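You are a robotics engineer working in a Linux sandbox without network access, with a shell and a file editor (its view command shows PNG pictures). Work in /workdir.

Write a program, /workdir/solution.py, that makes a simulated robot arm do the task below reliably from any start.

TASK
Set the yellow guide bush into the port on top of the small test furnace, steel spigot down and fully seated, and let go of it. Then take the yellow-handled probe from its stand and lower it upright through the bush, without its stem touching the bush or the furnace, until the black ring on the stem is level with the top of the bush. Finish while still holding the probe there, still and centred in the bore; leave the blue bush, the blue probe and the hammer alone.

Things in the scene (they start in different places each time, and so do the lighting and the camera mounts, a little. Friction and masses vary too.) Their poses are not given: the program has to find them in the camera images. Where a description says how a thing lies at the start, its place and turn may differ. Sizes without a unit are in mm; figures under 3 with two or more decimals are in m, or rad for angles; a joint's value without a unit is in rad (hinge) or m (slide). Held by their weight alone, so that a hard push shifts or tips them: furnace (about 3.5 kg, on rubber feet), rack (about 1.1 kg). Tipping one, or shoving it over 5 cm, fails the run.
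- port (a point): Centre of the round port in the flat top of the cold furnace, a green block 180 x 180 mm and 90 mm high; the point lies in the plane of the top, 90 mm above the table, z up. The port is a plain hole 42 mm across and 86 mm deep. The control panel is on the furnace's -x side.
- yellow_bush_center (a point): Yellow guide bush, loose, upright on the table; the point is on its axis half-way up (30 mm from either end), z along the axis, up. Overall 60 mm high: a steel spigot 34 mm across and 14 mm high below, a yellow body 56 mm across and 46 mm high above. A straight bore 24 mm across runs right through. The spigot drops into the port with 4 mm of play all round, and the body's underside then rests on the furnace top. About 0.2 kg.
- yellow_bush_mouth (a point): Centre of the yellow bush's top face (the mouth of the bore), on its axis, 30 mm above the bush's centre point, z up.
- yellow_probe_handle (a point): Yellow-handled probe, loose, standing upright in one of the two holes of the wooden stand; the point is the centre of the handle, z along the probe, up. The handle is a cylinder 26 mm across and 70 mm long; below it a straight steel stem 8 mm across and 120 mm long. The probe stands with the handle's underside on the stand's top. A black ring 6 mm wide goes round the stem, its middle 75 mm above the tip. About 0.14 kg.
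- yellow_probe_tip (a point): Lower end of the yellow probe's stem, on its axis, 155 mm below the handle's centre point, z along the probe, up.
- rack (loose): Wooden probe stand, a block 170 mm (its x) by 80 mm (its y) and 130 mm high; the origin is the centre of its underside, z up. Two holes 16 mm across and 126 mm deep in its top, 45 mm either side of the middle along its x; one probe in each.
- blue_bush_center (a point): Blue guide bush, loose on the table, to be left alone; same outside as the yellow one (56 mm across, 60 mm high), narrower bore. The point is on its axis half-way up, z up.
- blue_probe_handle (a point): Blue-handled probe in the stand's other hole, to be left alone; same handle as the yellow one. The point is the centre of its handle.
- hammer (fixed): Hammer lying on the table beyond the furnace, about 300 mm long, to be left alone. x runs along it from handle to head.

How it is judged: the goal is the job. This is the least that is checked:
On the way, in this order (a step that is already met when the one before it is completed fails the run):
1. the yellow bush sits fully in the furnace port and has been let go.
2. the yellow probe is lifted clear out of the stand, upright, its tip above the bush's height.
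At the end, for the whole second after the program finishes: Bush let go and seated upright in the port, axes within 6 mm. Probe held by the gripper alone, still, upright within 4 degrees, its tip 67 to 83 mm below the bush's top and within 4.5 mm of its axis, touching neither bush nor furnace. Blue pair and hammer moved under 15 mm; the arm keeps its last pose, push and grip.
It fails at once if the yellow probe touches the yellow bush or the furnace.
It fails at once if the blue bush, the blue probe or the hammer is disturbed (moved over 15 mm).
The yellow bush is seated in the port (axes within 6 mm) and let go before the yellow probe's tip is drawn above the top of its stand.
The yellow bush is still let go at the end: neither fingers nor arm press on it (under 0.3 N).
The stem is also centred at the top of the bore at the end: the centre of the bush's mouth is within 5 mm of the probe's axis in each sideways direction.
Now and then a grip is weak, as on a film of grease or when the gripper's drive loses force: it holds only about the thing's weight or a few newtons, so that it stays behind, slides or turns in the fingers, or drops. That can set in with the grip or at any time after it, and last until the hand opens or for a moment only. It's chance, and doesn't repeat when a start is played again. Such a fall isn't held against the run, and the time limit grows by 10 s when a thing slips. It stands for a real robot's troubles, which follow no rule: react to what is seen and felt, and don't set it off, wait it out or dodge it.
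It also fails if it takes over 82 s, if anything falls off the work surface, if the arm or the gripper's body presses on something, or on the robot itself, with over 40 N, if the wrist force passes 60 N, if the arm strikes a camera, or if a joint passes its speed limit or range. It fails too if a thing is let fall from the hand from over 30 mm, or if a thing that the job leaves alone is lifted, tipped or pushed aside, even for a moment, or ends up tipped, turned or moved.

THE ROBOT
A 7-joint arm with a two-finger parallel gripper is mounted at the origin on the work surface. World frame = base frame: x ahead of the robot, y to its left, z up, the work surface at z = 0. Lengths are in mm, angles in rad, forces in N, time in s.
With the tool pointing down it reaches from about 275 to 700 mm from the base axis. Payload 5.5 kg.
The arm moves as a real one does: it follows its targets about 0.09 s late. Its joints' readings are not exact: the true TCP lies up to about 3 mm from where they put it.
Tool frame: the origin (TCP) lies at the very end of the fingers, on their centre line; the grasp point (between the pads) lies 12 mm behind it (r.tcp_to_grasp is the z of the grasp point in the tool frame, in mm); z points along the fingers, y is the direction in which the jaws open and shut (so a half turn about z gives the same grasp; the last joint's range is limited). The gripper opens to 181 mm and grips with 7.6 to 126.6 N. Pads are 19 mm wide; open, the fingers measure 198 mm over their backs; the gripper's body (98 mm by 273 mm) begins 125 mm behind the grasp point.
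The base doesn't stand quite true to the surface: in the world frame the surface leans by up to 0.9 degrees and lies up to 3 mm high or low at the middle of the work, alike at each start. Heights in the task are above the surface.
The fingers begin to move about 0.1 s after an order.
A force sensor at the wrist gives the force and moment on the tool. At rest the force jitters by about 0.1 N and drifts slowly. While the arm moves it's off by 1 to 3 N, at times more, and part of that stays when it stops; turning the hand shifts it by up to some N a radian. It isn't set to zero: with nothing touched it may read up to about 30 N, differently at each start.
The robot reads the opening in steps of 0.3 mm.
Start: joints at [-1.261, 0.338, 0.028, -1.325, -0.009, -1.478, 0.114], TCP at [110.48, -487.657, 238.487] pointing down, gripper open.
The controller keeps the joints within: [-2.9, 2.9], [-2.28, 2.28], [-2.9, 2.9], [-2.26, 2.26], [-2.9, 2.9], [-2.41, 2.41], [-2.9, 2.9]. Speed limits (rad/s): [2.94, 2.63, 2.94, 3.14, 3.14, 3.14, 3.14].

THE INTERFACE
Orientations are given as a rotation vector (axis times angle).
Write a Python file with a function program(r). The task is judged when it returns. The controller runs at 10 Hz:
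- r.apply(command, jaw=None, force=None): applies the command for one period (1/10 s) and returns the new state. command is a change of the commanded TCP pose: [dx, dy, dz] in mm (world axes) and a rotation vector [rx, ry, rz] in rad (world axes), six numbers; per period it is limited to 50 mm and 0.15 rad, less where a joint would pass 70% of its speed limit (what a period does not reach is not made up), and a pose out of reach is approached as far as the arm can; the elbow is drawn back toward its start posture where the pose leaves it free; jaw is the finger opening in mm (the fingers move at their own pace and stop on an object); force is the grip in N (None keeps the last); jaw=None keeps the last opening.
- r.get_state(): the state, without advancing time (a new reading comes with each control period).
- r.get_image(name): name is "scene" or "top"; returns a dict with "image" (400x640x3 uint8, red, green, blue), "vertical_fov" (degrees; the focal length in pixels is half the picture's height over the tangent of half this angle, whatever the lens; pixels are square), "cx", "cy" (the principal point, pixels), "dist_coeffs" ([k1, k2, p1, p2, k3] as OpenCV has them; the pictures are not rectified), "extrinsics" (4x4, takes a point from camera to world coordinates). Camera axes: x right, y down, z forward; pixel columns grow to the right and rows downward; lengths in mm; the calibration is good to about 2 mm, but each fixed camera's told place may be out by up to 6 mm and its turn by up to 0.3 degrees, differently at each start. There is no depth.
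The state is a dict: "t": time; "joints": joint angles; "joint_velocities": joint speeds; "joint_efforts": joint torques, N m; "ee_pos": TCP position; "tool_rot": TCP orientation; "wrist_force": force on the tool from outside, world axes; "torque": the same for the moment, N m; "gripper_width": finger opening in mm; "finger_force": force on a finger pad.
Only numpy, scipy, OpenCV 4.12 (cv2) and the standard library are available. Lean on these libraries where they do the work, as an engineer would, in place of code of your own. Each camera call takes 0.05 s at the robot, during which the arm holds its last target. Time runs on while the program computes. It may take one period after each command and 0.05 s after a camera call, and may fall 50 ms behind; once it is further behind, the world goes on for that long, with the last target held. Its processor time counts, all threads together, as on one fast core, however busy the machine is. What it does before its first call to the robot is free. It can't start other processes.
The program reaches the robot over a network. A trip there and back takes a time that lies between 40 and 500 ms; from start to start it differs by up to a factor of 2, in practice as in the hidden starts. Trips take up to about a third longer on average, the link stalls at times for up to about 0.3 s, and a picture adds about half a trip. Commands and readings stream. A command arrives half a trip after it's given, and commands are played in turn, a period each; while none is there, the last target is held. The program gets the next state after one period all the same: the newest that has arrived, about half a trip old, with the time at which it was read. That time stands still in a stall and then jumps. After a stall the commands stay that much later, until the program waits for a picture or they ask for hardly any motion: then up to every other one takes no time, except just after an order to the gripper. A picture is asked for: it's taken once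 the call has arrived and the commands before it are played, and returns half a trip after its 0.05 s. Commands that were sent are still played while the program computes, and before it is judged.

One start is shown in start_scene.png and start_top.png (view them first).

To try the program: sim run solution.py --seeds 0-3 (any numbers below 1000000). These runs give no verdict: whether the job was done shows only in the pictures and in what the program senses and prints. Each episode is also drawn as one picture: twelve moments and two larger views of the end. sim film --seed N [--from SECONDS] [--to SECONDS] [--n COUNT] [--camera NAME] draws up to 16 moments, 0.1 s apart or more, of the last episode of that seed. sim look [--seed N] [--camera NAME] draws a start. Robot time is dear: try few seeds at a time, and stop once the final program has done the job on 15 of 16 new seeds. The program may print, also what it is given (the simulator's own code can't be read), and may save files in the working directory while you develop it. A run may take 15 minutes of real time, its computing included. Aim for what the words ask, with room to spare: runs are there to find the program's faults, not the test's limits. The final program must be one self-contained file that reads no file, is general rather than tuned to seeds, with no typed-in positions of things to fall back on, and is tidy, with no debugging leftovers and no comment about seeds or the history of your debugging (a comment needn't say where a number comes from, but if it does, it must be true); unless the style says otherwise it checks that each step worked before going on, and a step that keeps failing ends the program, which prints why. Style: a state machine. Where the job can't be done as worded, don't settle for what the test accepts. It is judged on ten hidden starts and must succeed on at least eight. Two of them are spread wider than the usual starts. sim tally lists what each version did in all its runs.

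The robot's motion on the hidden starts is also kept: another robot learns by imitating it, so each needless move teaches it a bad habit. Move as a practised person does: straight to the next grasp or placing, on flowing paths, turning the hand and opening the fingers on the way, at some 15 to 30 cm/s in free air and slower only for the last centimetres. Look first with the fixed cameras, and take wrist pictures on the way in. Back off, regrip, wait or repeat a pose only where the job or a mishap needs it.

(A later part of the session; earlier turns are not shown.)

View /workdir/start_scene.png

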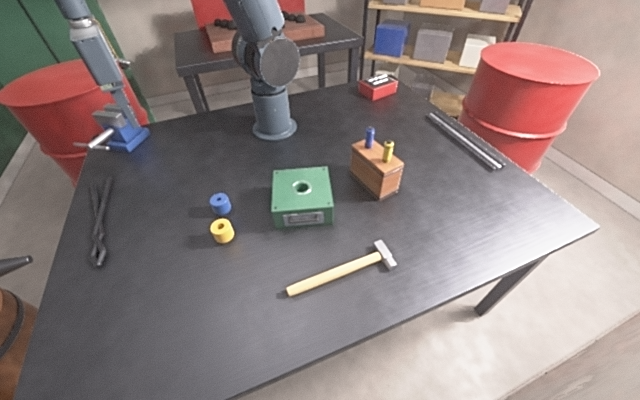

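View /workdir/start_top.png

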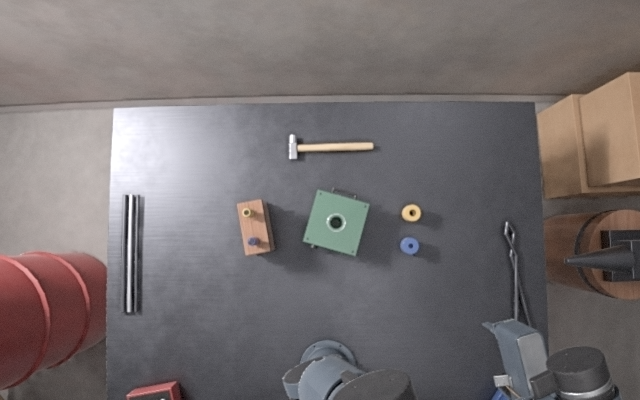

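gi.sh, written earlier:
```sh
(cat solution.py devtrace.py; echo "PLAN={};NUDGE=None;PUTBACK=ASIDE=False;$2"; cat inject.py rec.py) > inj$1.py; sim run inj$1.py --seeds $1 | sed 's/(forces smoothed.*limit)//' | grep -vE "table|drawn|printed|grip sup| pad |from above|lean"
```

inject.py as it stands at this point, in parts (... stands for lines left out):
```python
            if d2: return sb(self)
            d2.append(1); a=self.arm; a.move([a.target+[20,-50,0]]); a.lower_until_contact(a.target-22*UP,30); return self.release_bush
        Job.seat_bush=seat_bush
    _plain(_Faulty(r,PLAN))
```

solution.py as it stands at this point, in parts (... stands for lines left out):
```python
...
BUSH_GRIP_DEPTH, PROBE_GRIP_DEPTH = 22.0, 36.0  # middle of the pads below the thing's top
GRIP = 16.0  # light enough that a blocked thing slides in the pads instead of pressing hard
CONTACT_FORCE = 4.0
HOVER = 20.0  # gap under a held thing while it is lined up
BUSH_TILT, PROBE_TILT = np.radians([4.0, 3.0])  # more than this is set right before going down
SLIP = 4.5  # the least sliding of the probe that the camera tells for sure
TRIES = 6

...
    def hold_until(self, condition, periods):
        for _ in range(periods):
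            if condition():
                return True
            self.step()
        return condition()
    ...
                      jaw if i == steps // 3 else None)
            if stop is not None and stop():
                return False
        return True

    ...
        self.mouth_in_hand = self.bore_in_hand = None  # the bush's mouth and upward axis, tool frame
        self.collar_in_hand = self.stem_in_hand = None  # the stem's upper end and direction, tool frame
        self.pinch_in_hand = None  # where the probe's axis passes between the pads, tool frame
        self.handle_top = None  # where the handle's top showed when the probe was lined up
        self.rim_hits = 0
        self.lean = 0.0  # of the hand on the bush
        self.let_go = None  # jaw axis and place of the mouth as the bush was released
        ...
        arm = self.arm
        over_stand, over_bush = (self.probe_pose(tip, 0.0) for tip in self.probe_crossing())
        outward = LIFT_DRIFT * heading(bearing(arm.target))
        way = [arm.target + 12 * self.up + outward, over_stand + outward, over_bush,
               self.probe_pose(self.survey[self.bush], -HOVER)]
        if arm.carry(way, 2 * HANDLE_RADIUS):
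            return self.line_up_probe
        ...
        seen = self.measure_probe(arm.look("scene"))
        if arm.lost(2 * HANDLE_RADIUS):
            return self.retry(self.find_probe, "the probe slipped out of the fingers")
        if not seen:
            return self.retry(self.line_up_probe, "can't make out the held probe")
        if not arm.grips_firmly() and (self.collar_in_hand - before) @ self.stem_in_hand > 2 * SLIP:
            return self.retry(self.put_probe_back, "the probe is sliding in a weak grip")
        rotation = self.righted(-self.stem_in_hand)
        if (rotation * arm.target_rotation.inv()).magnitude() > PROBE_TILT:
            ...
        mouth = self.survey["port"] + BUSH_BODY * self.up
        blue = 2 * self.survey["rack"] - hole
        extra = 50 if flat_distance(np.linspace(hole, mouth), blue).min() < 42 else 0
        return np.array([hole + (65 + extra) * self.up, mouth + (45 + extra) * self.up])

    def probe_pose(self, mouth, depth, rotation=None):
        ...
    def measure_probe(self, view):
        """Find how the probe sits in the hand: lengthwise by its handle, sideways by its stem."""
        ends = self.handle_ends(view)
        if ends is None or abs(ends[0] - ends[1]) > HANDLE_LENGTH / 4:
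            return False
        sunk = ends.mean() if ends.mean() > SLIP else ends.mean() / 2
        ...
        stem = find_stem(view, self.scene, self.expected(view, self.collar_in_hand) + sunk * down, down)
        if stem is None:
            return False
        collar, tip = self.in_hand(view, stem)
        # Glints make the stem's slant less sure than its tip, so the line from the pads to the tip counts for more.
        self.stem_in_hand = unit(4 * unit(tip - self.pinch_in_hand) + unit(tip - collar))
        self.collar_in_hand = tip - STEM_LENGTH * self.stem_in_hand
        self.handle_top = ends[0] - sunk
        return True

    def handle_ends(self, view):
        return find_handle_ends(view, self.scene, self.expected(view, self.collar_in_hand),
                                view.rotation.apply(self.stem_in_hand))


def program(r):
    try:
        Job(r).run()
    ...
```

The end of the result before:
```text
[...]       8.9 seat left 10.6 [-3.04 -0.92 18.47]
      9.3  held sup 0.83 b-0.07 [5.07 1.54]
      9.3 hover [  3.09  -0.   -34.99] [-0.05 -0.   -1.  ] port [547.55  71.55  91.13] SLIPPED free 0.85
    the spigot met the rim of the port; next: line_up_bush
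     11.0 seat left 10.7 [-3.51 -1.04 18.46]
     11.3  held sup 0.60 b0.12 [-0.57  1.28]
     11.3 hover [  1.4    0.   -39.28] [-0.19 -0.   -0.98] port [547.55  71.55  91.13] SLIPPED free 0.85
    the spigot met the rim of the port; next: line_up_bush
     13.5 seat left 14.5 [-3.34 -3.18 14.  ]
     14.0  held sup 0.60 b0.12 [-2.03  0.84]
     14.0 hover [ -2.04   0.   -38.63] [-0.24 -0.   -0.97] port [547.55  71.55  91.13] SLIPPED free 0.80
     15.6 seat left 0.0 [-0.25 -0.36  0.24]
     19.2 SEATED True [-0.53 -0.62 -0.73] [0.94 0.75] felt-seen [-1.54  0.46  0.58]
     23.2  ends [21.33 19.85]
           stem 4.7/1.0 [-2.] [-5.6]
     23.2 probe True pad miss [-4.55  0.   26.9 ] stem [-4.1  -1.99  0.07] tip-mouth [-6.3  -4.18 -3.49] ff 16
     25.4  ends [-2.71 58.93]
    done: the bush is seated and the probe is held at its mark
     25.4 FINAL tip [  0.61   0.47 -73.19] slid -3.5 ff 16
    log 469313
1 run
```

```bash
cd /workdir; python3 - <<'E'
from ed import Ed
e=Ed()
if 'PROBE_HOVER' not in e.t:
    e.rep("HOVER = 20.0  # gap under a held thing while it is lined up\n","HOVER = 20.0  # gap under a held thing while it is lined up\nPROBE_HOVER = 32.0  # the probe's first stop leaves room for its having slid down\n")
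    e.rep('''over_bush,
               self.probe_pose(self.survey[self.bush], -HOVER)]''','''over_bush,
               self.probe_pose(self.survey[self.bush], -PROBE_HOVER)]''')
    e.rep("mouth + (45 + extra)","mouth + (55 + extra)")
    e.rep('''        if not seen:
''','''        if not seen:
            # Lower down, the stem shows against the bush instead of the table.
            arm.move([self.probe_pose(self.survey[self.bush], -HOVER / 2)])
''')
    e.span("        if ends is None or abs(ends[0]","        collar, tip = self.in_hand",'''        self.handle_top = None
        if ends is not None and np.ptp(ends) < HANDLE_LENGTH / 4:
            sunk = ends.mean() if ends.mean() > SLIP else ends.mean() / 2
            self.collar_in_hand = self.collar_in_hand + sunk * self.stem_in_hand
            self.handle_top = ends[0] - sunk
        stem = find_stem(view, self.scene, *self.expected_probe(view))
        if stem is None:
            return False
''')
    e.rep("        self.handle_top = ends[0] - sunk\n        return True","        return True")
    e.span("    def handle_ends","def program",'''    def expected_probe(self, view):
        return self.expected(view, self.collar_in_hand), view.rotation.apply(self.stem_in_hand)

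    def handle_ends(self, view):
        return find_handle_ends(view, self.scene, *self.expected_probe(view))


''')
    e.rep("        self.handle_top = None\n        if ends","        self.handle_top = 0.0\n        if ends")
    e.save()
    i=Ed('inject.py'); i.rep("    _plain(_Faulty",'''    if globals().get('TURN'):
        lu=Job.line_up_probe; d3=[]
        def line_up_probe(self):
            if not d3:
                d3.append(1); q=Rotation.from_rotvec(TURN*JAW_AXIS); self.arm.move([self.arm.target+UP],self.arm.target_rotation*q)
                self.stem_in_hand=q.inv().apply(self.stem_in_hand); self.collar_in_hand=self.pinch_in_hand+34*self.stem_in_hand
            return lu(self)
        Job.line_up_probe=line_up_probe
        ins=Job.insert_probe
        def insert_probe(self): self.collar_in_hand=self.collar_in_hand-12*self.stem_in_hand; return ins(self)
        Job.insert_probe=insert_probe
    _plain(_Faulty'''); i.save()
E
sh gi.sh 24 "TURN=0.13"; cat solution.py
```

```bash
cd /workdir; sed -n 255,720p solution.py
```

```text
seed 24: ran (19.36 s, 0.12 s of it while the program computed)
  peaks : {'wrist_N': 36.41, 'joint_speed': 0.3}
      3.8  held sup 0.87 b0.16 [3.42 2.41]
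      6.0  held sup 0.86 b0.21 [ 0.23 -8.96]
      6.0 hover [  0.91   0.06 -24.54] [-0. -0. -1.] port [448.72 -95.15  89.05]  None
      7.3 seat left 0.8 [-0.13 -0.42  0.73]
     10.9 SEATED True [-2.21  1.8  -0.24] [0.9  0.85] felt-seen [ 0.73 -1.58 -1.73]
     14.3  ends [ 1.24 -0.48]
           stem 8.4/1.2 [8.] [19.6]
     14.3 probe True pad miss [ 1.4  -0.   -9.25] stem [13.37 13.12  1.59] tip-mouth [15.74 16.22 43.71] ff 16
    the probe turned in the fingers; next: line_up_probe
     15.0  ends [12.89  7.72]
           stem 9.0/1.6 [1.6] [-2.8]
     15.0 probe True pad miss [ 1.4  -0.    2.62] stem [-1.66 -1.33  0.01] tip-mouth [-0.51 -1.73  7.7 ] ff 16
     17.2  ends [12.3  8.9]
    the probe slid in the fingers; next: check_probe
     17.6 FINAL tip [ -3.87   0.88 -82.71] slid 9.7 ff 16
     18.0  ends [2.32 0.36]
    done: the bush is seated and the probe is held at its mark
     18.0 FINAL tip [ -0.55   0.67 -75.05] slid -0.3 ff 16
    log 468637
1 run
"""Seat the yellow bush in the furnace port, then hold the yellow probe in its bore.

The fixed cameras are less exact than the fits to be made, so a running survey
ties them to each other, to the table and to the hand. Bush and probe are put in
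with the jaws closing in the same direction: the jaws then line them up in that
direction, and the scene camera lines them up in the other.

Lengths are in mm, angles in rad, forces in N.
"""
from collections import Counter, namedtuple

import cv2
import numpy as np
from scipy.optimize import least_squares
from scipy.spatial.transform import Rotation

UP = np.array([0.0, 0.0, 1.0])
JAW_AXIS = np.array([0.0, 1.0, 0.0])  # tool frame
NO_TURN = np.zeros(3)

# The things.
FURNACE_SIZE, FURNACE_HEIGHT, PORT_PLAY = (180.0, 180.0), 90.0, 4.0
BUSH_RADIUS, BUSH_HEIGHT, BUSH_BODY, SPIGOT = 28.0, 60.0, 46.0, 14.0
RACK_SIZE, RACK_HEIGHT, RACK_HOLE = (170.0, 80.0), 130.0, 45.0
HANDLE_RADIUS, HANDLE_LENGTH, STEM_LENGTH, RING_HEIGHT = 13.0, 70.0, 120.0, 75.0

# Their colours, as HSV ranges.
GREEN = (50, 25, 60), (92, 255, 255)
WOOD = (4, 42, 70), (36, 255, 255)
YELLOW = (14, 45, 70), (36, 255, 255)
BLUE = (100, 45, 60), (125, 255, 255)
SEEN = 0.42  # the least share of an outline that must lie on edges in a picture

# The hand and its motion.
PERIOD, CRUISE, ACCELERATION, TURN_RATE = 0.1, 260.0, 650.0, 0.8
SHOULDER, HAND_LENGTH = 321.5 * UP, 456.0  # the hand's length is from wrist to TCP
EASY_REACH = 730.0  # shoulder to wrist with the elbow still well bent
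LIFT_DRIFT = 3.0  # the rising hand trails toward the base by this much
WRIST_RANGE = 2.6
JAW_TO_SIGHT_LINE = np.radians(-35)  # keeps the hand's body out of the scene camera's way
PAD_WIDTH, FINGER_THICKNESS, PAD_TO_TCP = 19.0, 9.0, 12.0
BUSH_OPENING, PROBE_OPENING = 84.0, 56.0
BUSH_GRIP_DEPTH, PROBE_GRIP_DEPTH = 22.0, 36.0  # middle of the pads below the thing's top
GRIP = 16.0  # light enough that a blocked thing slides in the pads instead of pressing hard
CONTACT_FORCE = 4.0
HOVER = 20.0  # gap under a held thing while it is lined up
PROBE_HOVER = 32.0  # the probe's first stop leaves room for its having slid down
BUSH_TILT, PROBE_TILT = np.radians([4.0, 3.0])  # more than this is set right before going down
SLIP = 4.5  # the least sliding of the probe that the camera tells for sure
TRIES = 6


class JobFailed(Exception):
    """The job can't go on; the message says why."""


# ---------------------------------------------------------------- geometry

def unit(v):
    return v / np.linalg.norm(v, axis=-1, keepdims=True)


def heading(angle):
    return np.array([np.cos(angle), np.sin(angle), 0.0])


def bearing(v):
    return np.arctan2(v[1], v[0])


def flat_distance(a, b):
    return np.linalg.norm((a - b)[..., :2], axis=-1)


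def rectangle(centre, size, yaw):
    signs = np.array([[1, 1], [1, -1], [-1, -1], [-1, 1]])
    return centre + signs * size / 2 @ [heading(yaw), heading(yaw + np.pi / 2)]


def distance_to_rectangle(point, corners):
    """Distance on the table from a point to a rectangle; negative inside it."""
    return -cv2.pointPolygonTest(corners[:, :2].astype(np.float32), point[:2].tolist(), True)


def cylinder(top, axis, radius, length):
    """Points round both rims of a cylinder."""
    a = unit(np.cross(axis, [0.6, 0.7, 0.4]))
    angles = np.linspace(0, 2 * np.pi, 48, endpoint=False)[:, None]
    rim = top + radius * (np.cos(angles) * a + np.sin(angles) * np.cross(axis, a))
    return np.vstack([rim, rim - length * axis])


def tool_rotation(jaw_angle, lean, up):
    """Jaws closing along the given bearing, fingers pointing against `up` but for a lean about the jaw axis."""
    x = unit(np.cross(heading(jaw_angle), -up))
    return Rotation.from_matrix(np.c_[x, np.cross(-up, x), -up]) * Rotation.from_euler("y", -lean)


def lean_to_reach(points, jaw_angle):
    """The least lean of the hand that brings the points within easy reach, and any overreach left."""
    leans = np.linspace(-0.6, 0.6, 61)[:, None, None]
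    wrists = np.array(points) + HAND_LENGTH * (np.cos(leans) * UP + np.sin(leans) * heading(jaw_angle + np.pi / 2))
    overreach = np.maximum(np.linalg.norm(wrists - SHOULDER, axis=2).max(axis=1) - EASY_REACH, 0)
    best = np.argmin(overreach + 40 * np.abs(leans.ravel()))
    return leans.flat[best], overreach[best]


def rounded_path(corners, radius=60.0):
    """Evenly spaced points on a polyline with rounded corners, and their arc lengths."""
    points = [corners[0]]
    t = np.linspace(0, 1, 60)[:, None]
    for before, corner, after in zip(corners, corners[1:], corners[2:]):
        first, last = (corner + (end - corner) * radius / max(np.linalg.norm(end - corner), 2 * radius)
                       for end in (before, after))
        points.extend((1 - t) ** 2 * first + 2 * t * (1 - t) * corner + t ** 2 * last)
    points = np.array(points + [corners[-1]])
    run = np.r_[0, np.cumsum(np.linalg.norm(np.diff(points, axis=0), axis=1) + 1e-6)]
    even = np.linspace(0, run[-1], int(run[-1] / 2) + 15)
    return np.stack([np.interp(even, run, c) for c in points.T], axis=1), even


# ---------------------------------------------------------------- vision

Blob = namedtuple("Blob", "centre size yaw")
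Fit = namedtuple("Fit", "point turn bloom support")


class View:
    """One picture, its colour contrasts, the camera's told calibration and the hand's pose at the time."""

    def __init__(self, name, shot, tcp, rotation):
        self.name, self.tcp, self.rotation = name, tcp, rotation
        self.rgb = shot["image"].astype(np.float32)
        self.hsv = cv2.cvtColor(shot["image"], cv2.COLOR_RGB2HSV)
        self.red, green, blue = cv2.split(self.rgb)
        self.yellow = np.minimum(self.red, green) - blue
        self.green = green - np.maximum(self.red, blue)
        self.blue = blue - self.red
        self.wood = self.red - green
        focal = len(self.rgb) / 2 / np.tan(np.radians(shot["vertical_fov"]) / 2)
        self.matrix = np.array([[focal, 0, shot["cx"]], [0, focal, shot["cy"]], [0, 0, 1]])
        self.distortion = np.asarray(shot["dist_coeffs"], float)
        pose = np.asarray(shot["extrinsics"], float)
        self.axes, self.eye = pose[:3, :3], pose[:3, 3]

    def project(self, points):
        local = (np.reshape(points, (-1, 3)) - self.eye) @ self.axes
        pixels = cv2.projectPoints(local, np.zeros(3), np.zeros(3), self.matrix, self.distortion)[0]
        return pixels.reshape(np.shape(points)[:-1] + (2,))

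    def unproject(self, pixels, z):
        flat = cv2.undistortPoints(np.reshape(pixels, (-1, 1, 2)).astype(float), self.matrix, self.distortion)
        points = self.eye + np.c_[flat[:, 0], np.ones(len(flat))] @ self.axes.T
        return self.slide(points, z * UP, UP).reshape(np.shape(pixels)[:-1] + (3,))

    def slide(self, points, origin, normal):
        """Points moved along their lines of sight into a plane."""
        rays = points - self.eye
        return self.eye + rays * ((origin - self.eye) @ normal) / (rays @ normal)[..., None]

    def across(self, point):
        """The level and the upward direction square to the line of sight of a point."""
        ray = unit(point - self.eye)
        level = unit(np.cross(ray, UP))
        return np.array([level, np.cross(level, ray)])


def sample(image, pixels):
    return cv2.remap(image, np.asarray(pixels, np.float32), None, cv2.INTER_CUBIC, borderMode=cv2.BORDER_REPLICATE)


def peak(places, values):
    """Centre of the highest peak along the first axis of `values`."""
    weights = np.maximum(values - 0.7 * values.max(axis=0), 1e-9)
    return places @ weights / weights.sum(axis=0)


def find_blobs(view, colour, z, size, opening=3):
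    """Patches of a colour at height z, within reach and about the given size; best match first."""
    mask = cv2.inRange(view.hsv, *colour)
    mask = cv2.morphologyEx(mask, cv2.MORPH_OPEN, np.ones((2, 2), np.uint8))
    cv2.drawContours(mask, cv2.findContours(mask, cv2.RETR_EXTERNAL, cv2.CHAIN_APPROX_SIMPLE)[0], -1, 255, -1)
    mask = cv2.morphologyEx(mask, cv2.MORPH_OPEN, cv2.getStructuringElement(cv2.MORPH_ELLIPSE, (opening, opening)))
    blobs = []
    for contour in cv2.findContours(mask, cv2.RETR_EXTERNAL, cv2.CHAIN_APPROX_SIMPLE)[0]:
        xy, (a, b), angle = cv2.minAreaRect(view.unproject(contour[:, 0], z)[:, :2].astype(np.float32))
        blob = Blob(np.r_[xy, z], np.array([max(a, b), min(a, b)]), np.radians(angle + 90 * (a < b)))
        if xy[0] > 120 and 220 < np.hypot(*xy) < 850 and np.all(np.abs(blob.size / size - 1) < 0.45):
            blobs.append(blob)
    return sorted(blobs, key=lambda blob: np.abs(blob.size - size).sum())


def outline(view, corners):
    """Points a pixel apart round a convex body's outline, and their outward normals in the picture."""
    pixels = view.project(corners)
    order = cv2.convexHull(pixels.astype(np.float32), returnPoints=False)[:, 0]
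    order = np.r_[order, order[0]]
    sides = np.diff(pixels[order], axis=0)
    run = np.r_[0, np.cumsum(np.linalg.norm(sides, axis=1))]
    even = np.arange(0.5, run[-1])
    points = np.stack([np.interp(even, run, c) for c in corners[order].T], axis=1)
    return points, unit(sides[np.searchsorted(run, even) - 1])[:, ::-1] * [1, -1]


def fit_outline(view, colour, bodies, anchor, reach=7, pivot=NO_TURN, bloom=None, hidden_by=None):
    """Shift the outlines of convex bodies, and turn them about `pivot`, onto the edges in the picture.

    Gives the shifted anchor, the turn, the pixels by which glare swells the outline (kept if
    given) and the share of the outline, less what the body `hidden_by` covers, that is on an edge.
    """
    points, normals = map(np.vstack, zip(*(outline(view, corners) for corners in bodies)))
    if hidden_by is not None:
        cover = cv2.convexHull(view.project(hidden_by).astype(np.float32))
        shown = [cv2.pointPolygonTest(cover, pixel, True) < -1 for pixel in view.project(points).tolist()]
        points, normals = points[shown], normals[shown]

    def steepness(pixels, half):
        step = sample(view.rgb, pixels - half * normals) - sample(view.rgb, pixels + half * normals)
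        return np.linalg.norm(step, axis=-1)

    def coloured(values):
        return values > max(0.4 * np.percentile(values, 90), 6)

    shifts = np.mgrid[-reach:reach + 1, -reach:reach + 1].reshape(2, -1).T
    tried = view.project(points) + shifts[:, None]
    inside, outside = sample(colour, tried - 2 * normals), sample(colour, tried + 2 * normals)
    score = coloured(inside) * np.minimum(steepness(tried, 0.75), 60) + 1.5 * np.clip(inside - outside, -30, 30)
    x = np.r_[shifts[score.mean(axis=1).argmax()], 0.0, bloom or 0.0]
    basis = view.across(anchor)
    basis = np.linalg.solve(view.project(anchor + basis) - view.project(anchor), basis)

    def place(x):
        turned = Rotation.from_rotvec(pivot * x[2], degrees=True).apply(points - anchor)
        return view.project(anchor + turned + x[:2] @ basis) + x[3] * normals

    def misfit(x, edge, good):
        gaps = ((place(x) - edge) * normals).sum(axis=1)
        return np.r_[gaps[good], x[2] / 100, x[3] if bloom is None else np.full(40, x[3] - bloom)]

    steps = np.linspace(-1.75, 1.75, 15)
    for _ in range(3):
        pixels = place(x)
        steep = steepness(pixels + steps[:, None, None] * normals, 0.5)
        offsets = peak(steps, steep)
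        edge = pixels + offsets[:, None] * normals
        good = (np.abs(offsets) < 1.25) & (steep.max(axis=0) > 16) & coloured(sample(colour, [edge - 2 * normals])[0])
        result = least_squares(misfit, x, args=(edge, good), loss="cauchy", f_scale=0.3, xtol=1e-3, ftol=1e-3)
        x = result.x
    support = np.sum(np.abs(result.fun[:good.sum()]) < 0.6) / len(points)
    return Fit(anchor + x[:2] @ basis, np.radians(x[2]), x[3], support)


def fit_bush(view, colour, mouth, axis=UP, **options):
    """Fit the outline of a bush and the rim of its top face."""
    bodies = [cylinder(mouth, axis, BUSH_RADIUS, length) for length in (BUSH_BODY, 0.0)]
    return fit_outline(view, colour, bodies, mouth, **options)


def dark_spot(view, point, radius, reach):
    """The darkest round spot near a point (radius and reach in pixels), and its contrast."""
    darkness = cv2.GaussianBlur(view.red, None, 1.3 * radius) - cv2.GaussianBlur(view.red, None, 0.6 * radius)
    steps = np.arange(-reach, reach, 0.1)
    pixels = view.project(point) + np.dstack(np.meshgrid(steps, steps))
    values = sample(darkness, pixels)
    return view.unproject(pixels.reshape(-1, 2)[values.argmax()], point[2]), values.max()


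def find_finger_edge(view, edge, inward):
    """How far along `inward` from the points `edge` the green furnace gives way to a finger, or None."""
    offsets = np.arange(-16, 16.1, 0.5)
    pixels = view.project(edge[:, None] + offsets[:, None] * inward)
    green = sample(view.green, pixels).mean(axis=0)
    if green[:8].mean() - green[-16:-8].mean() < 10:
        return None
    return peak(offsets, -np.gradient(sample(view.rgb, pixels)[..., 1].mean(axis=0) + 2 * green))


def find_handle_ends(view, empty, collar, down):
    """How far the top and the bottom of the yellow handle show below their expected places, or None.

    `collar` is the middle of the handle's underside and `empty` a view without the probe.
    """
    ray = unit(collar - view.eye)
    bulge = HANDLE_RADIUS * abs(ray @ down) / np.linalg.norm(np.cross(ray, down))
    depths = np.arange(-HANDLE_LENGTH - 45, 70, 0.5)
    strip = collar + depths[:, None, None] * down + np.arange(0, 11, 2)[:, None] * view.across(collar)[0]
    now, before = (each.yellow - 0.6 * np.maximum(each.wood, 0) for each in (view, empty))
    yellow = sample(now - np.maximum(before, 0), view.project(strip)).mean(axis=1)
    strength = np.percentile(yellow, 75)
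    if strength < 7:
        return None
    excess = np.cumsum(yellow - strength / 2)
< truncated lines 315-734 >
....move(way, rotation, creep=(np.inf, 55))
        return self.check_probe

    def check_probe(self):
        arm = self.arm
        arm.settle()
        ends = self.handle_ends(arm.look("scene"))
        if arm.lost(2 * HANDLE_RADIUS):
            raise JobFailed("the probe slipped out of the fingers into the bush")
        if ends is None:
            return self.retry(self.check_probe, "can't make out the held probe")
        slid = ends[0] - self.handle_top
        if slid < SLIP:
            print("done: the bush is seated and the probe is held at its mark")
            return None
        self.collar_in_hand = self.collar_in_hand + slid * self.stem_in_hand
        if not arm.grips_firmly():
            return self.retry(self.put_probe_back, "the probe is sliding in a weak grip")
        arm.move([self.probe_pose(self.survey[self.bush], RING_HEIGHT)], creep=(np.inf, 40))
        return self.retry(self.check_probe, "the probe slid in the fingers")

    def put_probe_back(self):
        """Return the probe to its hole in the stand for a fresh grip."""
        arm = self.arm
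        hole = self.survey[self.probe] - HANDLE_LENGTH * self.up
        way = [self.probe_pose(tip, 0.0) for tip in self.probe_crossing()[::-1]] + [self.probe_pose(hole, -HOVER)]
        if arm.target[2] < self.probe_pose(self.survey[self.bush], 0.0)[2]:
            arm.move([self.probe_pose(self.survey[self.bush], -HOVER)], creep=(np.inf, 60))
        if not arm.move(way, stop=lambda: arm.lost(2 * HANDLE_RADIUS)):
            return self.retry(self.find_probe, "the probe slipped out of the fingers")
        arm.settle()
        home = self.probe_pose(hole, STEM_LENGTH)
        arm.lower_until_contact(home, 60.0)
        if arm.target[2] - home[2] > 25:
            raise JobFailed("the probe does not go back into the stand")
        return self.reach_probe

    def find_probe(self):
        if flat_distance(self.arm.tcp, self.survey[self.probe]) > 30:
            raise JobFailed("the probe fell outside its stand")
        return self.reach_probe

    # ------------------------------------------------------------ planning

    @staticmethod
    def retry(state, reason):
        print(f"{reason}; next: {state.__name__}")
        return state

    @property
    def up(self):
        return self.survey.table_normal()

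    @property
    def working_jaw_angle(self):
        return bearing(self.scene.eye - self.furnace.mean(axis=0)) + JAW_TO_SIGHT_LINE

    def approach(self, pads, rotation, opening):
        """Rise clear of whatever is between the fingers, cross over and bring the pads down to a point."""
        arm = self.arm
        grasp = pads + rotation.apply([0, 0, PAD_TO_TCP])
        if flat_distance(arm.target, grasp) < 40:
            arm.release(opening - 10, opening)
            way = [np.r_[grasp[:2], 0.8 * arm.target[2] + 0.2 * grasp[2]]]
        elif flat_distance(arm.target, self.home[0]) < 40:
            way = [grasp + 110 * self.up]
        else:
            way = [arm.target + 120 * UP, grasp + 110 * self.up]
        arm.move(way + [grasp], rotation, jaw=opening, creep=(35, 100))

    def bush_jaw_angle(self, pads):
        """A jaw bearing that clears the neighbours, leaves the bush in sight and needs little turning."""
        blue, sight_line = self.survey["blue bush"], bearing(self.scene.eye - pads)
        blocks = [block for block in (self.furnace, self.rack) if pads[2] < block[0, 2]]
        working = heading(self.working_jaw_angle)

        def cost(angle):
            corners = rectangle(pads, (BUSH_OPENING + 3 * FINGER_THICKNESS, PAD_WIDTH), angle)
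            room = min([flat_distance(corners, blue).min() - BUSH_RADIUS]
                       + [distance_to_rectangle(corner, block) for corner in corners for block in blocks])
            hidden = max(0.7 - abs(np.sin(angle - sight_line)), 0)
            overreach = lean_to_reach([pads + HOVER * UP], angle)[1]
            return max(18 - room, 0) + 10 * hidden + overreach / 5 + 3 * np.linalg.norm(heading(angle) - working)

        return min(self.arm.jaw_angles_at(pads), key=cost)

    def righted(self, axis_in_hand):
        """The hand's rotation that stands a held thing's upward axis square to the table."""
        rotation = self.arm.target_rotation
        return Rotation.align_vectors([self.up], [rotation.apply(axis_in_hand)])[0] * rotation

    def bush_pose(self, height, rotation):
        """The TCP position that puts the bush `height` above its seat."""
        return self.survey["port"] + (BUSH_BODY + height) * self.up - rotation.apply(self.mouth_in_hand)

    def probe_crossing(self):
        """The corners of the tip's way from the stand to the bush; higher if the blue probe is in the way."""
        hole = self.survey[self.probe] - HANDLE_LENGTH * self.up
        mouth = self.survey["port"] + BUSH_BODY * self.up
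        blue = 2 * self.survey["rack"] - hole
        extra = 50 if flat_distance(np.linspace(hole, mouth), blue).min() < 42 else 0
        return np.array([hole + (65 + extra) * self.up, mouth + (55 + extra) * self.up])

    def probe_pose(self, mouth, depth, rotation=None):
        """The TCP position that puts the probe's tip on the axis of a hole, `depth` below its mouth."""
        rotation = self.arm.target_rotation if rotation is None else rotation
        return mouth - depth * self.up - rotation.apply(self.collar_in_hand + STEM_LENGTH * self.stem_in_hand)

    # ------------------------------------------------------------ measuring

    def locate_block(self, name, views, colour, contrast, size, height, sigma):
        """Survey the middle of a block's top; returns the top's corners, or None."""
        for blob in find_blobs(views[0], colour, height, np.add(size, 15), opening=13):
            corners = rectangle(blob.centre, size, blob.yaw)
            first = fit_outline(views[0], getattr(views[0], contrast), [corners], blob.centre, pivot=UP)
            centre, yaw = views[0].slide(first.point, blob.centre, UP), blob.yaw + first.turn
            corners = rectangle(centre, size, yaw)
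            second = fit_outline(views[1], getattr(views[1], contrast), [corners], centre, pivot=UP)
            if first.support > SEEN / 2:
                self.enter(name, views, (first, second), height, sigma)
                return corners
        return None

    def bush_blobs(self, top, colour):
        blobs = find_blobs(top, colour, BUSH_HEIGHT - BUSH_BODY / 2, 2 * BUSH_RADIUS + np.array([14, 8]))
        return [blob for blob in blobs if distance_to_rectangle(top.slide(blob.centre, self.rack[0], UP), self.rack) > 15]

    def locate_bush(self, name, views, colour, contrast, sigma):
        """Survey the mouth of a bush that stands on the table; returns its fit in the scene view, or None."""
        for blob in self.bush_blobs(views[0], colour):
            fits = [fit_bush(view, getattr(view, contrast), blob.centre + BUSH_BODY / 2 * UP) for view in views]
            if fits[0].support > SEEN:
                self.enter(name, views, fits, BUSH_HEIGHT, sigma)
                return fits[1]
        return None

    def enter(self, name, views, fits, height, sigma):
        """Put a point into the survey, from its height above the table and the views that show it clearly."""
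        self.survey.rest(name, fits[0].point, height)
        for view, fit in zip(views, fits):
            if fit.support >= min(SEEN, max(other.support for other in fits)):
                self.survey.sight(name, view, fit.point, sigma / fit.support ** 2)

    def locate_probe(self, top):
        """Survey the dark cap on the yellow handle; returns its name, or None."""
        along = unit(self.rack[0] - self.rack[3])
        caps = self.rack.mean(axis=0) + HANDLE_LENGTH * UP + RACK_HOLE * np.outer([1, -1], along)
        rims = top.project([cylinder(cap, UP, HANDLE_RADIUS - 4, 20) for cap in caps])
        yellowness = sample(top.yellow - top.wood, rims).mean(axis=1)
        cap, contrast = dark_spot(top, caps[yellowness.argmax()], 1.7, 3)
        if np.ptp(yellowness) < 12 or contrast < 8:
            return None
        name = self.survey.new_name()
        self.survey.sight(name, top, cap, 0.7)
        self.survey.rest(name, cap, RACK_HEIGHT + HANDLE_LENGTH)
        return name

    def expected(self, view, in_hand):
        """Where a camera should show points given in the tool frame."""
        points = view.tcp + view.rotation.apply(in_hand)
        return points - self.survey.error(view, points)

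    def in_hand(self, view, seen):
        """The places in the tool frame of seen points that lie midway between the jaws."""
        tcp = self.expected(view, np.zeros(3))
        return view.rotation.inv().apply(view.slide(seen, tcp, view.rotation.apply(JAW_AXIS)) - tcp)

    def fit_held_bush(self, view, tilt=0.0, **options):
        """Fit the bush, tilted about the jaw axis through its middle, leaving out what the near finger hides."""
        near = np.sign(view.rotation.apply(JAW_AXIS) @ (view.eye - view.tcp))
        finger = [[x * (PAD_WIDTH / 2 + 4), near * (BUSH_RADIUS + y), z]
                  for x in (-1, 1) for y in (0, 2 * FINGER_THICKNESS) for z in (0, -100)]
        bore = Rotation.from_rotvec(tilt * JAW_AXIS).apply(self.bore_in_hand)
        mouth = self.mouth_in_hand + BUSH_BODY / 2 * (bore - self.bore_in_hand)
        return fit_bush(view, view.yellow, self.expected(view, mouth), view.rotation.apply(bore),
                        hidden_by=self.expected(view, finger), **options)

    def measure_bush(self, view):
        """If the bush sits in the hand as it was gripped, refine the survey by it; if not, find how it sits now."""
        still = self.fit_held_bush(view, reach=1)
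        if self.bush_grip is None or still.support < 0.75:
            fits = {tilt: self.fit_held_bush(view, tilt, pivot=view.rotation.apply(JAW_AXIS))
                    for tilt in np.linspace(-0.6, 0.6, 7)}
            tilt, fit = max(fits.items(), key=lambda item: item[1].support)
            if fit.support > max(SEEN, 0 if self.bush_grip is None else still.support + 0.15):
                self.bore_in_hand = Rotation.from_rotvec((tilt + fit.turn) * JAW_AXIS).apply(self.bore_in_hand)
                self.mouth_in_hand, self.bush_grip = self.in_hand(view, fit.point), None
        if self.bush_grip is not None and still.support > SEEN:
            self.sight_finger(view)
            self.sight_held_bush(view, still, sinking=3.0)

    def sight_held_bush(self, view, fit, sinking):
        """Tie the camera to the hand by the held bush, which may have sunk in the pads by about `sinking`."""
        survey = self.survey
        slip = survey.new_name()
        for axis, sigma in zip(np.eye(3), (0.3, 0.3, sinking)):
            survey.add({slip: axis}, 0.0, sigma)
        for direction in view.across(fit.point):
            terms = {self.bush_grip: view.rotation.inv().apply(direction), slip: direction,
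                     **survey.camera_terms(view, fit.point, direction)}
            survey.add(terms, direction @ (fit.point - view.tcp), 0.45 / fit.support)
        self.mouth_in_hand = survey[self.bush_grip] + view.rotation.inv().apply(survey[slip])

    def sight_finger(self, view):
        """Tie the camera to the hand by the outer edge of the near finger against the furnace."""
        edge = np.array([[-PAD_WIDTH / 2, BUSH_RADIUS + FINGER_THICKNESS, -z] for z in range(5, 26, 2)])
        shown = self.expected(view, edge)
        level = view.across(shown[0])[0]
        offset = find_finger_edge(view, shown, level)
        if offset is not None:
            seen, felt = shown[0] + offset * level, view.tcp + view.rotation.apply(edge[0])
            self.survey.add(self.survey.camera_terms(view, seen, level), level @ (seen - felt), 0.8)

    def triangulate_bush(self, views, guess):
        """The mouth of the upright yellow bush near `guess` (None if it isn't there) and its fits."""
        errors = [self.survey.error(view, guess) for view in views]
        fits = [fit_bush(view, view.yellow, guess - error, reach=5) for view, error in zip(views, errors)]
        clear = [fit.support > SEEN for fit in fits]
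        no_bore = clear[0] and dark_spot(views[0], fits[0].point, 3, 2)[1] < 12
        if no_bore or max(fit.support for fit in fits) < 0.55:
            return None, fits
        # The guess's height only counts if one of the cameras can't see the bush.
        rows, values = [0.1 * UP], [0.1 * guess[2]]
        for i in np.flatnonzero(clear):
            across = views[i].across(fits[i].point)
            rows.extend(across)
            values.extend(across @ (fits[i].point + errors[i]))
        return np.linalg.lstsq(np.array(rows), values, rcond=None)[0], fits

    def is_seated(self, mouth):
        port = self.survey["port"]
        return flat_distance(mouth, port) < PORT_PLAY + 2 and abs(mouth[2] - port[2] - BUSH_BODY) < 5

    def confirm_bush_seated(self):
        """Check with both cameras that the bush sits in the port, and survey its mouth."""
        survey = self.survey
        views = self.arm.look("top"), self.arm.look("scene")
        mouth, fits = self.triangulate_bush(views, survey["port"] + BUSH_BODY * self.up)
        if mouth is None or not self.is_seated(mouth):
            return False
        self.bush, self.scene = survey.new_name(), views[1]
        self.enter(self.bush, views, fits, FURNACE_HEIGHT + BUSH_BODY, 0.25)
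        if self.let_go is not None:
            jaw_axis, felt = self.let_go
            if abs(jaw_axis @ (felt - mouth)) < 5:
                survey.add({self.bush: jaw_axis}, jaw_axis @ felt, 0.4)
        return True

    def measure_probe(self, view):
        """Find how the probe sits in the hand: lengthwise by its handle, sideways by its stem."""
        ends = self.handle_ends(view)
        self.handle_top = 0.0
        if ends is not None and np.ptp(ends) < HANDLE_LENGTH / 4:
            sunk = ends.mean() if ends.mean() > SLIP else ends.mean() / 2
            self.collar_in_hand = self.collar_in_hand + sunk * self.stem_in_hand
            self.handle_top = ends[0] - sunk
        stem = find_stem(view, self.scene, *self.expected_probe(view))
        if stem is None:
            return False
        collar, tip = self.in_hand(view, stem)
        # Glints make the stem's slant less sure than its tip, so the line from the pads to the tip counts for more.
        self.stem_in_hand = unit(4 * unit(tip - self.pinch_in_hand) + unit(tip - collar))
        self.collar_in_hand = tip - STEM_LENGTH * self.stem_in_hand
        return True

    def expected_probe(self, view):
        return self.expected(view, self.collar_in_hand), view.rotation.apply(self.stem_in_hand)

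    def handle_ends(self, view):
        return find_handle_ends(view, self.scene, *self.expected_probe(view))


def program(r):
    try:
        Job(r).run()
    except JobFailed as failure:
        print(f"stopped: {failure}")
```

```text
    bodies = [cylinder(mouth, axis, BUSH_RADIUS, length) for length in (BUSH_BODY, 0.0)]
    return fit_outline(view, colour, bodies, mouth, **options)


def dark_spot(view, point, radius, reach):
    """The darkest round spot near a point (radius and reach in pixels), and its contrast."""
    darkness = cv2.GaussianBlur(view.red, None, 1.3 * radius) - cv2.GaussianBlur(view.red, None, 0.6 * radius)
    steps = np.arange(-reach, reach, 0.1)
    pixels = view.project(point) + np.dstack(np.meshgrid(steps, steps))
    values = sample(darkness, pixels)
    return view.unproject(pixels.reshape(-1, 2)[values.argmax()], point[2]), values.max()


def find_finger_edge(view, edge, inward):
    """How far along `inward` from the points `edge` the green furnace gives way to a finger, or None."""
    offsets = np.arange(-16, 16.1, 0.5)
    pixels = view.project(edge[:, None] + offsets[:, None] * inward)
    green = sample(view.green, pixels).mean(axis=0)
    if green[:8].mean() - green[-16:-8].mean() < 10:
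        return None
    return peak(offsets, -np.gradient(sample(view.rgb, pixels)[..., 1].mean(axis=0) + 2 * green))


def find_handle_ends(view, empty, collar, down):
    """How far the top and the bottom of the yellow handle show below their expected places, or None.

    `collar` is the middle of the handle's underside and `empty` a view without the probe.
    """
    ray = unit(collar - view.eye)
    bulge = HANDLE_RADIUS * abs(ray @ down) / np.linalg.norm(np.cross(ray, down))
    depths = np.arange(-HANDLE_LENGTH - 45, 70, 0.5)
    strip = collar + depths[:, None, None] * down + np.arange(0, 11, 2)[:, None] * view.across(collar)[0]
    now, before = (each.yellow - 0.6 * np.maximum(each.wood, 0) for each in (view, empty))
    yellow = sample(now - np.maximum(before, 0), view.project(strip)).mean(axis=1)
    strength = np.percentile(yellow, 75)
    if strength < 7:
        return None
    excess = np.cumsum(yellow - strength / 2)
    bottom = np.argmax(excess - np.minimum.accumulate(excess))
    top = np.argmin(excess[:bottom + 1])
    # Seen from above, the round ends stick out along the axis; the top less so, because of its dark cap.
    return np.array([depths[top] + HANDLE_LENGTH + bulge / 2, depths[bottom] - bulge])


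def find_stem(view, empty, collar, down):
    """The two ends of the stem, moved sideways onto the thin line that `empty` lacks, or None."""
    level = view.across(collar)[0]
    depths, offsets = np.arange(20.0, STEM_LENGTH, 3.0), np.arange(-70.0, 71.0)
    pixels = view.project(collar + depths[:, None, None] * down + offsets[:, None] * level)

    def ridges(image):
        strip = sample(image, pixels)
        left, right = (strip - np.roll(strip, shift, axis=1) for shift in (7, -7))
        return np.maximum((left * right).sum(axis=2), 0) ** 0.25

    ridge = cv2.GaussianBlur(np.minimum(ridges(view.rgb), ridges(view.rgb - empty.rgb)), (9, 1), 1.5)
    starts, ends = (grid.reshape(-1, 1) for grid in np.meshgrid(np.arange(-16, 16, 0.4), np.arange(-58, 58, 0.4)))
    lines = starts + (ends - starts) * depths / STEM_LENGTH - offsets[0]
    scores = sample(ridge, np.dstack([lines, np.broadcast_to(np.arange(len(depths)), lines.shape)])).mean(axis=1)
    best = scores.argmax()
    if scores[best] < 1.8 * np.median(scores):
        return None
    return np.array([collar + starts[best] * level, collar + STEM_LENGTH * down + ends[best] * level])


class Survey:
    """Linear least squares over named 3-vectors: points, camera errors and the table's plane."""

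    def __init__(self):
        self.columns, self.rows, self.solution = {}, [], None
        for axis, table_sigma in zip(np.eye(3), (0.007, 0.007, 2.5)):
            self.add({"table": axis}, 0.0, table_sigma)
            for camera in ("top", "scene"):
                self.add({(camera, "shift"): axis}, 0.0, 3.0)
                self.add({(camera, "turn"): axis}, 0.0, 0.0025)

    def add(self, terms, value, sigma):
        """State that the sum of weights @ vector over `terms` is `value`, give or take `sigma`."""
        for name in terms:
            self.columns.setdefault(name, 3 * len(self.columns) + np.arange(3))
        self.rows.append((terms, value, sigma))
        self.solution = None

    def __getitem__(self, name):
        if self.solution is None:
            matrix = np.zeros((len(self.rows), 3 * len(self.columns)))
            for row, (terms, _, sigma) in zip(matrix, self.rows):
                for key, weights in terms.items():
                    row[self.columns[key]] = weights / sigma
            self.solution = np.linalg.lstsq(matrix, [value / sigma for _, value, sigma in self.rows], rcond=None)[0]
        return self.solution[self.columns[name]]

    def new_name(self):
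        return "point", len(self.rows)

    @staticmethod
    def camera_terms(view, seen, direction):
        return {(view.name, "shift"): -direction, (view.name, "turn"): np.cross(direction, seen - view.eye)}

    @staticmethod
    def table_terms(point):
        return np.array([point[0] - 500.0, point[1], 1.0])

    def sight(self, name, view, seen, sigma):
        for direction in view.across(seen):
            self.add({name: direction, **self.camera_terms(view, seen, direction)}, direction @ seen, sigma)

    def rest(self, name, near, height):
        """State that a point lies a known height above the table."""
        self.add({name: UP, "table": -self.table_terms(near)}, height, 0.3)

    def error(self, view, point):
        """What to add to a point as a camera shows it to get its place for the robot."""
        return self[view.name, "shift"] + np.cross(self[view.name, "turn"], point - view.eye)

    def table_height(self, point):
        return self["table"] @ self.table_terms(point)

    def table_normal(self):
        return unit(np.r_[-self["table"][:2], 1.0])


# ---------------------------------------------------------------- motion

class Arm:
    """Smooth moves of the commanded pose, the gripper and the latest readings."""

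    def __init__(self, robot):
        self.robot = robot
        self.state = robot.get_state()
        self.target, self.target_rotation = self.tcp, self.rotation

    @property
    def tcp(self):
        return np.array(self.state["ee_pos"], float)

    @property
    def rotation(self):
        return Rotation.from_rotvec(self.state["tool_rot"])

    @property
    def jaw_angle(self):
        return bearing(self.rotation.apply(JAW_AXIS))

    def look(self, camera):
        """Take a picture; it falls about midway between the readings before and after the call."""
        tcp, rotation = self.tcp, self.rotation
        shot = self.robot.get_image(camera)
        self.state = self.robot.get_state()
        return View(camera, shot, (tcp + self.tcp) / 2, Rotation.concatenate([rotation, self.rotation]).mean())

    def step(self, position=None, rotation=None, jaw=None):
        position = self.target if position is None else position
        rotation = self.target_rotation if rotation is None else rotation
        command = np.r_[position - self.target, (rotation * self.target_rotation.inv()).as_rotvec()]
        self.state = self.robot.apply(command, jaw=jaw, force=None if jaw is None else GRIP)
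        self.target, self.target_rotation = position, rotation

    def hold_until(self, condition, periods):
        for _ in range(periods):
            if condition():
                return True
            self.step()
        return condition()

    def settle(self):
        """Let the hand catch up with its target; if some of the motion was lost, go on from where it is."""
        self.hold_until(lambda: np.linalg.norm(self.tcp - self.target) < 3, 10)
        if np.linalg.norm(self.tcp - self.target) > 6:
            self.target, self.target_rotation = self.tcp, self.rotation

    def move(self, waypoints, rotation=None, jaw=None, creep=(0.0, CRUISE), stop=None):
        """Flow through the waypoints; returns False if `stop` cuts the move short.

        The hand turns and the fingers go to `jaw` on the way; `creep` is the length
        and the speed of a slow last stretch.
        """
        path, run = rounded_path(np.array([self.target, *waypoints]))
        bend = np.linalg.norm(np.gradient(np.gradient(path, run, axis=0), run, axis=0), axis=1)
        limit = np.sqrt(ACCELERATION / np.maximum(bend, 1e-6))
        limit = np.minimum(limit, np.where(run > run[-1] - creep[0], creep[1], CRUISE))
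        limit[[0, -1]] = 0
        speed = np.sqrt((limit ** 2 + 2 * ACCELERATION * np.abs(run - run[:, None])).min(axis=1))
        clock = np.r_[0, np.cumsum(2 * np.diff(run) / (speed[1:] + speed[:-1]))]
        first = self.target_rotation
        turn = np.zeros(3) if rotation is None else (rotation * first.inv()).as_rotvec()
        steps = int(np.ceil(max(clock[-1], np.linalg.norm(turn) / TURN_RATE) / PERIOD))
        shares = np.arange(1, steps + 1) / steps
        turned = np.cumsum(np.interp(shares, [0.03, 0.18, 0.7, 0.88], [0, 1, 1, 0]) + 1e-9)
        for i, share in enumerate(shares):
            self.step(np.array([np.interp(share * clock[-1], clock, c) for c in path.T]),
                      Rotation.from_rotvec(turn * turned[i] / turned[-1]) * first,
                      jaw if i == steps // 3 else None)
            if stop is not None and stop():
                return False
        return True

    def carry(self, waypoints, width, rotation=None):
        """Move a thing just gripped; False if it is lost, or set down again because the grip fails on lifting."""
        start, start_rotation = self.target, self.target_rotation

        def in_trouble():
            return self.lost(width) or (flat_distance(self.target, start) < 8 and self.target[2] - start[2] < 105 and not self.grips_firmly())

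        if self.move(waypoints, rotation, stop=in_trouble):
            return True
        if not self.lost(width) and self.move([start], start_rotation, creep=(40, 80), stop=lambda: self.lost(width)):
            self.settle()
        return False

    def lower_until_contact(self, goal, speed):
        """Line up over `goal` and go down to it, easing off on meeting something; returns the height left."""
        free = self.state["wrist_force"][2]

        def pressing():
            return self.state["wrist_force"][2] - free > CONTACT_FORCE

        if self.move([np.r_[goal[:2], self.target[2] - 4], goal], creep=(np.inf, speed), stop=pressing):
            self.hold_until(lambda: pressing() or self.tcp[2] < goal[2] + 1, 6)
        if pressing():
            self.step(np.r_[self.target[:2], self.tcp[2]])
        return self.target[2] - goal[2]

    def await_grip(self, width):
        self.hold_until(lambda: self.grips_firmly() or self.lost(width), 10)

    def release(self, width, opening):
        self.step(jaw=opening)
        if not self.hold_until(lambda: self.state["gripper_width"] > width + 4, 15):
            raise JobFailed("the gripper does not open")

    def lost(self, width):
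        return self.state["gripper_width"] < width - 6

    def grips_firmly(self):
        return self.state["finger_force"] > 0.88 * GRIP

    def holds(self, width):
        return abs(self.state["gripper_width"] - width) < 4 and self.grips_firmly()

    def jaw_angles_at(self, point):
        """The jaw bearings that the last joint can reach with the hand over a point."""
        middle = self.jaw_angle + self.state["joints"][6] + bearing(point) - bearing(self.tcp)
        return middle + np.arange(-WRIST_RANGE, WRIST_RANGE, 0.04)


# ---------------------------------------------------------------- the job

class Job:
    """The state machine: each state is a method that returns the next state, or None at the end."""

    def __init__(self, robot):
        self.arm = Arm(robot)
        self.home = self.arm.target, self.arm.target_rotation
        self.survey = Survey()
        self.scene = None  # latest scene view with nothing held over the furnace
        self.bloom = None  # how far glare swells the yellow bush in the scene view
        self.furnace = self.rack = None  # corners of their tops
        self.bush = self.probe = None  # survey names of the bush's mouth and the handle's top
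        self.bush_grip = None  # survey name of the mouth's place in the tool frame, until it slips
        self.mouth_in_hand = self.bore_in_hand = None  # the bush's mouth and upward axis, tool frame
        self.collar_in_hand = self.stem_in_hand = None  # the stem's upper end and direction, tool frame
        self.pinch_in_hand = None  # where the probe's axis passes between the pads, tool frame
        self.handle_top = None  # where the handle's top showed when the probe was lined up
        self.rim_hits = 0
        self.lean = 0.0  # of the hand on the bush
        self.let_go = None  # jaw axis and place of the mouth as the bush was released
        self.bush_confirmed = False

    def run(self):
        state, visits = self.look_around, Counter()
        while state is not None:
            visits[state] += 1
            if visits[state] > TRIES:
                raise JobFailed(f"no success after {TRIES} tries at {state.__name__}")
            state = state()

    # ------------------------------------------------------------ states: the bush

    def look_around(self):
        self.survey = Survey()
        top, self.scene = views = self.arm.look("top"), self.arm.look("scene")
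        self.furnace = self.locate_block("port", views, GREEN, "green", FURNACE_SIZE, FURNACE_HEIGHT, 0.5)
        self.rack = self.locate_block("rack", views, WOOD, "wood", RACK_SIZE, RACK_HEIGHT, 1.0)
        if self.furnace is None or self.rack is None:
            return self.retry(self.look_around, "can't make out the furnace and the stand")
        self.bush, self.probe = "yellow bush", self.locate_probe(top)
        yellow = self.locate_bush(self.bush, views, YELLOW, "yellow", 0.4)
        blue = self.locate_bush("blue bush", views, BLUE, "blue", 1.0)
        if yellow is None or blue is None or self.probe is None:
            return self.retry(self.look_around, "can't make out both bushes and the yellow probe")
        self.bloom = yellow.bloom
        return self.reach_bush

    def reach_bush(self):
        pads = self.survey[self.bush] - BUSH_GRIP_DEPTH * self.up
        angle = self.bush_jaw_angle(pads)
        self.lean = lean_to_reach([pads + HOVER * UP], angle)[0]
        self.approach(pads, tool_rotation(angle, self.lean, self.up), BUSH_OPENING)
        return self.grip_bush

    def grip_bush(self):
        arm, survey = self.arm, self.survey
        arm.step(jaw=0.0)
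        arm.await_grip(2 * BUSH_RADIUS)
        view = arm.look("scene")
        if not arm.holds(2 * BUSH_RADIUS):
            missed = arm.lost(2 * BUSH_RADIUS)
            arm.release(2 * BUSH_RADIUS, BUSH_OPENING)
            return self.retry(self.find_bush if missed else self.grip_bush, "no firm grip on the bush")
        # The jaws centre the bush between them and leave it where it stood in the other two directions.
        self.bush_grip = survey.new_name()
        survey.add({self.bush_grip: JAW_AXIS}, 0.0, 0.2)
        for axis in np.eye(3)[::2]:
            direction = view.rotation.apply(axis)
            survey.add({self.bush: direction, self.bush_grip: -axis}, direction @ view.tcp, 0.5)
        self.mouth_in_hand, self.bore_in_hand = survey[self.bush_grip], arm.target_rotation.inv().apply(self.up)
        fit = self.fit_held_bush(view, reach=3, bloom=self.bloom)
        if fit.support > SEEN:
            self.sight_held_bush(view, fit, sinking=0.3)
        return self.carry_bush

    def carry_bush(self):
        arm = self.arm
        rotation = tool_rotation(self.working_jaw_angle, self.lean, self.up)
        hover = self.bush_pose(SPIGOT + HOVER, rotation)
        above = hover + 16 * self.up
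        if arm.carry([np.r_[arm.target[:2], above[2]], above, hover], 2 * BUSH_RADIUS, rotation):
            return self.line_up_bush
        if arm.lost(2 * BUSH_RADIUS):
            return self.retry(self.find_bush, "the bush slipped out of the fingers")
        arm.release(2 * BUSH_RADIUS, BUSH_OPENING)
        return self.retry(self.grip_bush, "the grip on the bush went weak")

    def line_up_bush(self):
        arm = self.arm
        arm.settle()
        view = arm.look("scene")
        if arm.lost(2 * BUSH_RADIUS):
            return self.retry(self.find_bush, "the bush slipped out of the fingers")
        self.measure_bush(view)
        rotation = self.righted(self.bore_in_hand)
        if (rotation * arm.target_rotation.inv()).magnitude() > BUSH_TILT:
            arm.move([self.bush_pose(SPIGOT + HOVER, rotation)], rotation)
            arm.settle()
        return self.seat_bush

    def seat_bush(self):
        arm = self.arm
        # After repeated misses, feel to either side along the line of sight, which the camera judges worst.
        feel = 0 if self.rim_hits < 2 else (-1) ** self.rim_hits * 0.8 * PORT_PLAY
        goal = self.bush_pose(-2.0, arm.target_rotation) + feel * heading(bearing(self.scene.eye - arm.target))
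        height_left = arm.lower_until_contact(goal, 30.0)
        if arm.lost(2 * BUSH_RADIUS):
            return self.retry(self.find_bush, "the bush slipped out of the fingers")
        if height_left < SPIGOT / 2:
            return self.release_bush
        self.rim_hits += 1
        self.bush_grip = None
        arm.move([arm.target + HOVER * self.up])
        return self.retry(self.line_up_bush, "the spigot met the rim of the port")

    def release_bush(self):
        arm = self.arm
        self.let_go = arm.rotation.apply(JAW_AXIS), arm.tcp + arm.rotation.apply(self.mouth_in_hand)
        arm.release(2 * BUSH_RADIUS, BUSH_OPENING)
        return self.reach_probe

    def find_bush(self):
        """Look for a bush that got away: first where it last stood, then everywhere."""
        arm, survey = self.arm, self.survey
        self.let_go = None
        last = survey[self.bush]
        view = arm.look("scene")
        fit = fit_bush(view, view.yellow, last - survey.error(view, last), reach=10)
        if fit.support > 0.7:
            self.bush = survey.new_name()
            self.enter(self.bush, [view], [fit], last[2] - survey.table_height(last), 0.5)
            return self.reach_bush
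        if flat_distance(arm.target, survey[self.probe]) > 60:
            arm.move([arm.target + 90 * UP, self.home[0]], self.home[1])
            arm.settle()
        views = arm.look("top"), arm.look("scene")
        for blob in self.bush_blobs(views[0], YELLOW):
            for height in (BUSH_HEIGHT, FURNACE_HEIGHT + BUSH_BODY, FURNACE_HEIGHT + BUSH_HEIGHT):
                guess = views[0].slide(blob.centre, (height + survey.table_height(blob.centre)) * UP, UP)
                guess += survey.error(views[0], guess)
                mouth, fits = self.triangulate_bush(views, guess)
                if mouth is not None and fits[1].support > SEEN and abs(mouth[2] - guess[2]) < SPIGOT / 2:
                    if self.is_seated(mouth):
                        return self.reach_probe
                    self.bush = survey.new_name()
                    self.enter(self.bush, views, fits, mouth[2] - survey.table_height(mouth), 0.5)
                    return self.reach_bush
        raise JobFailed("the yellow bush is not standing upright anywhere in sight")

    # ------------------------------------------------------------ states: the probe

    def reach_probe(self):
        pads = self.survey[self.probe] - PROBE_GRIP_DEPTH * self.up
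        # The hand is stretched most as it leaves the stand and as it arrives over the bush.
        tip_to_pads = (STEM_LENGTH + HANDLE_LENGTH - PROBE_GRIP_DEPTH) * UP
        lean = lean_to_reach(self.probe_crossing() + tip_to_pads - 35 * UP, self.working_jaw_angle)[0]
        self.approach(pads, tool_rotation(self.working_jaw_angle, lean, self.up), PROBE_OPENING)
        return self.grip_probe

    def grip_probe(self):
        arm = self.arm
        arm.step(jaw=0.0)
        self.bush_confirmed = self.bush_confirmed or self.confirm_bush_seated()
        arm.await_grip(2 * HANDLE_RADIUS)
        if self.bush_confirmed and arm.holds(2 * HANDLE_RADIUS):
            pinch = self.survey[self.probe] - PROBE_GRIP_DEPTH * self.up
            self.pinch_in_hand = arm.rotation.inv().apply(pinch - arm.tcp) * (1 - JAW_AXIS)
            self.stem_in_hand = arm.target_rotation.inv().apply(-self.up)
            self.collar_in_hand = self.pinch_in_hand + (HANDLE_LENGTH - PROBE_GRIP_DEPTH) * self.stem_in_hand
            return self.carry_probe
        arm.release(2 * HANDLE_RADIUS, PROBE_OPENING)
        if not self.bush_confirmed:
            return self.retry(self.find_bush, "the bush is not seated")
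        return self.retry(self.grip_probe, "no firm grip on the probe")

    def carry_probe(self):
        arm = self.arm
        over_stand, over_bush = (self.probe_pose(tip, 0.0) for tip in self.probe_crossing())
        outward = LIFT_DRIFT * heading(bearing(arm.target))
        way = [arm.target + 12 * self.up + outward, over_stand + outward, over_bush,
               self.probe_pose(self.survey[self.bush], -PROBE_HOVER)]
        if arm.carry(way, 2 * HANDLE_RADIUS):
            return self.line_up_probe
        if arm.lost(2 * HANDLE_RADIUS):
            return self.retry(self.find_probe, "the probe slipped out of the fingers")
        arm.release(2 * HANDLE_RADIUS, PROBE_OPENING)
        return self.retry(self.grip_probe, "the grip on the probe went weak")

    def line_up_probe(self):
        arm = self.arm
        arm.settle()
        before = self.collar_in_hand
        seen = self.measure_probe(arm.look("scene"))
        if arm.lost(2 * HANDLE_RADIUS):
            return self.retry(self.find_probe, "the probe slipped out of the fingers")
        if not seen:
            # Lower down, the stem shows against the bush instead of the table.
            arm.move([self.probe_pose(self.survey[self.bush], -HOVER / 2)])
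            return self.retry(self.line_up_probe, "can't make out the held probe")
        if not arm.grips_firmly() and (self.collar_in_hand - before) @ self.stem_in_hand > 2 * SLIP:
            return self.retry(self.put_probe_back, "the probe is sliding in a weak grip")
        rotation = self.righted(-self.stem_in_hand)
        if (rotation * arm.target_rotation.inv()).magnitude() > PROBE_TILT:
            arm.move([self.probe_pose(self.survey[self.bush], -HOVER, rotation)], rotation)
            return self.retry(self.line_up_probe, "the probe turned in the fingers")
        return self.insert_probe

    def insert_probe(self):
        mouth, rotation = self.survey[self.bush], self.righted(-self.stem_in_hand)
        way = [self.probe_pose(mouth, -0.6 * HOVER), self.probe_pose(mouth, RING_HEIGHT, rotation)]
        self.arm.move(way, rotation, creep=(np.inf, 55))
        return self.check_probe

    def check_probe(self):
        arm = self.arm
        arm.settle()
        ends = self.handle_ends(arm.look("scene"))
        if arm.lost(2 * HANDLE_RADIUS):
            raise JobFailed("the probe slipped out of the fingers into the bush")
```

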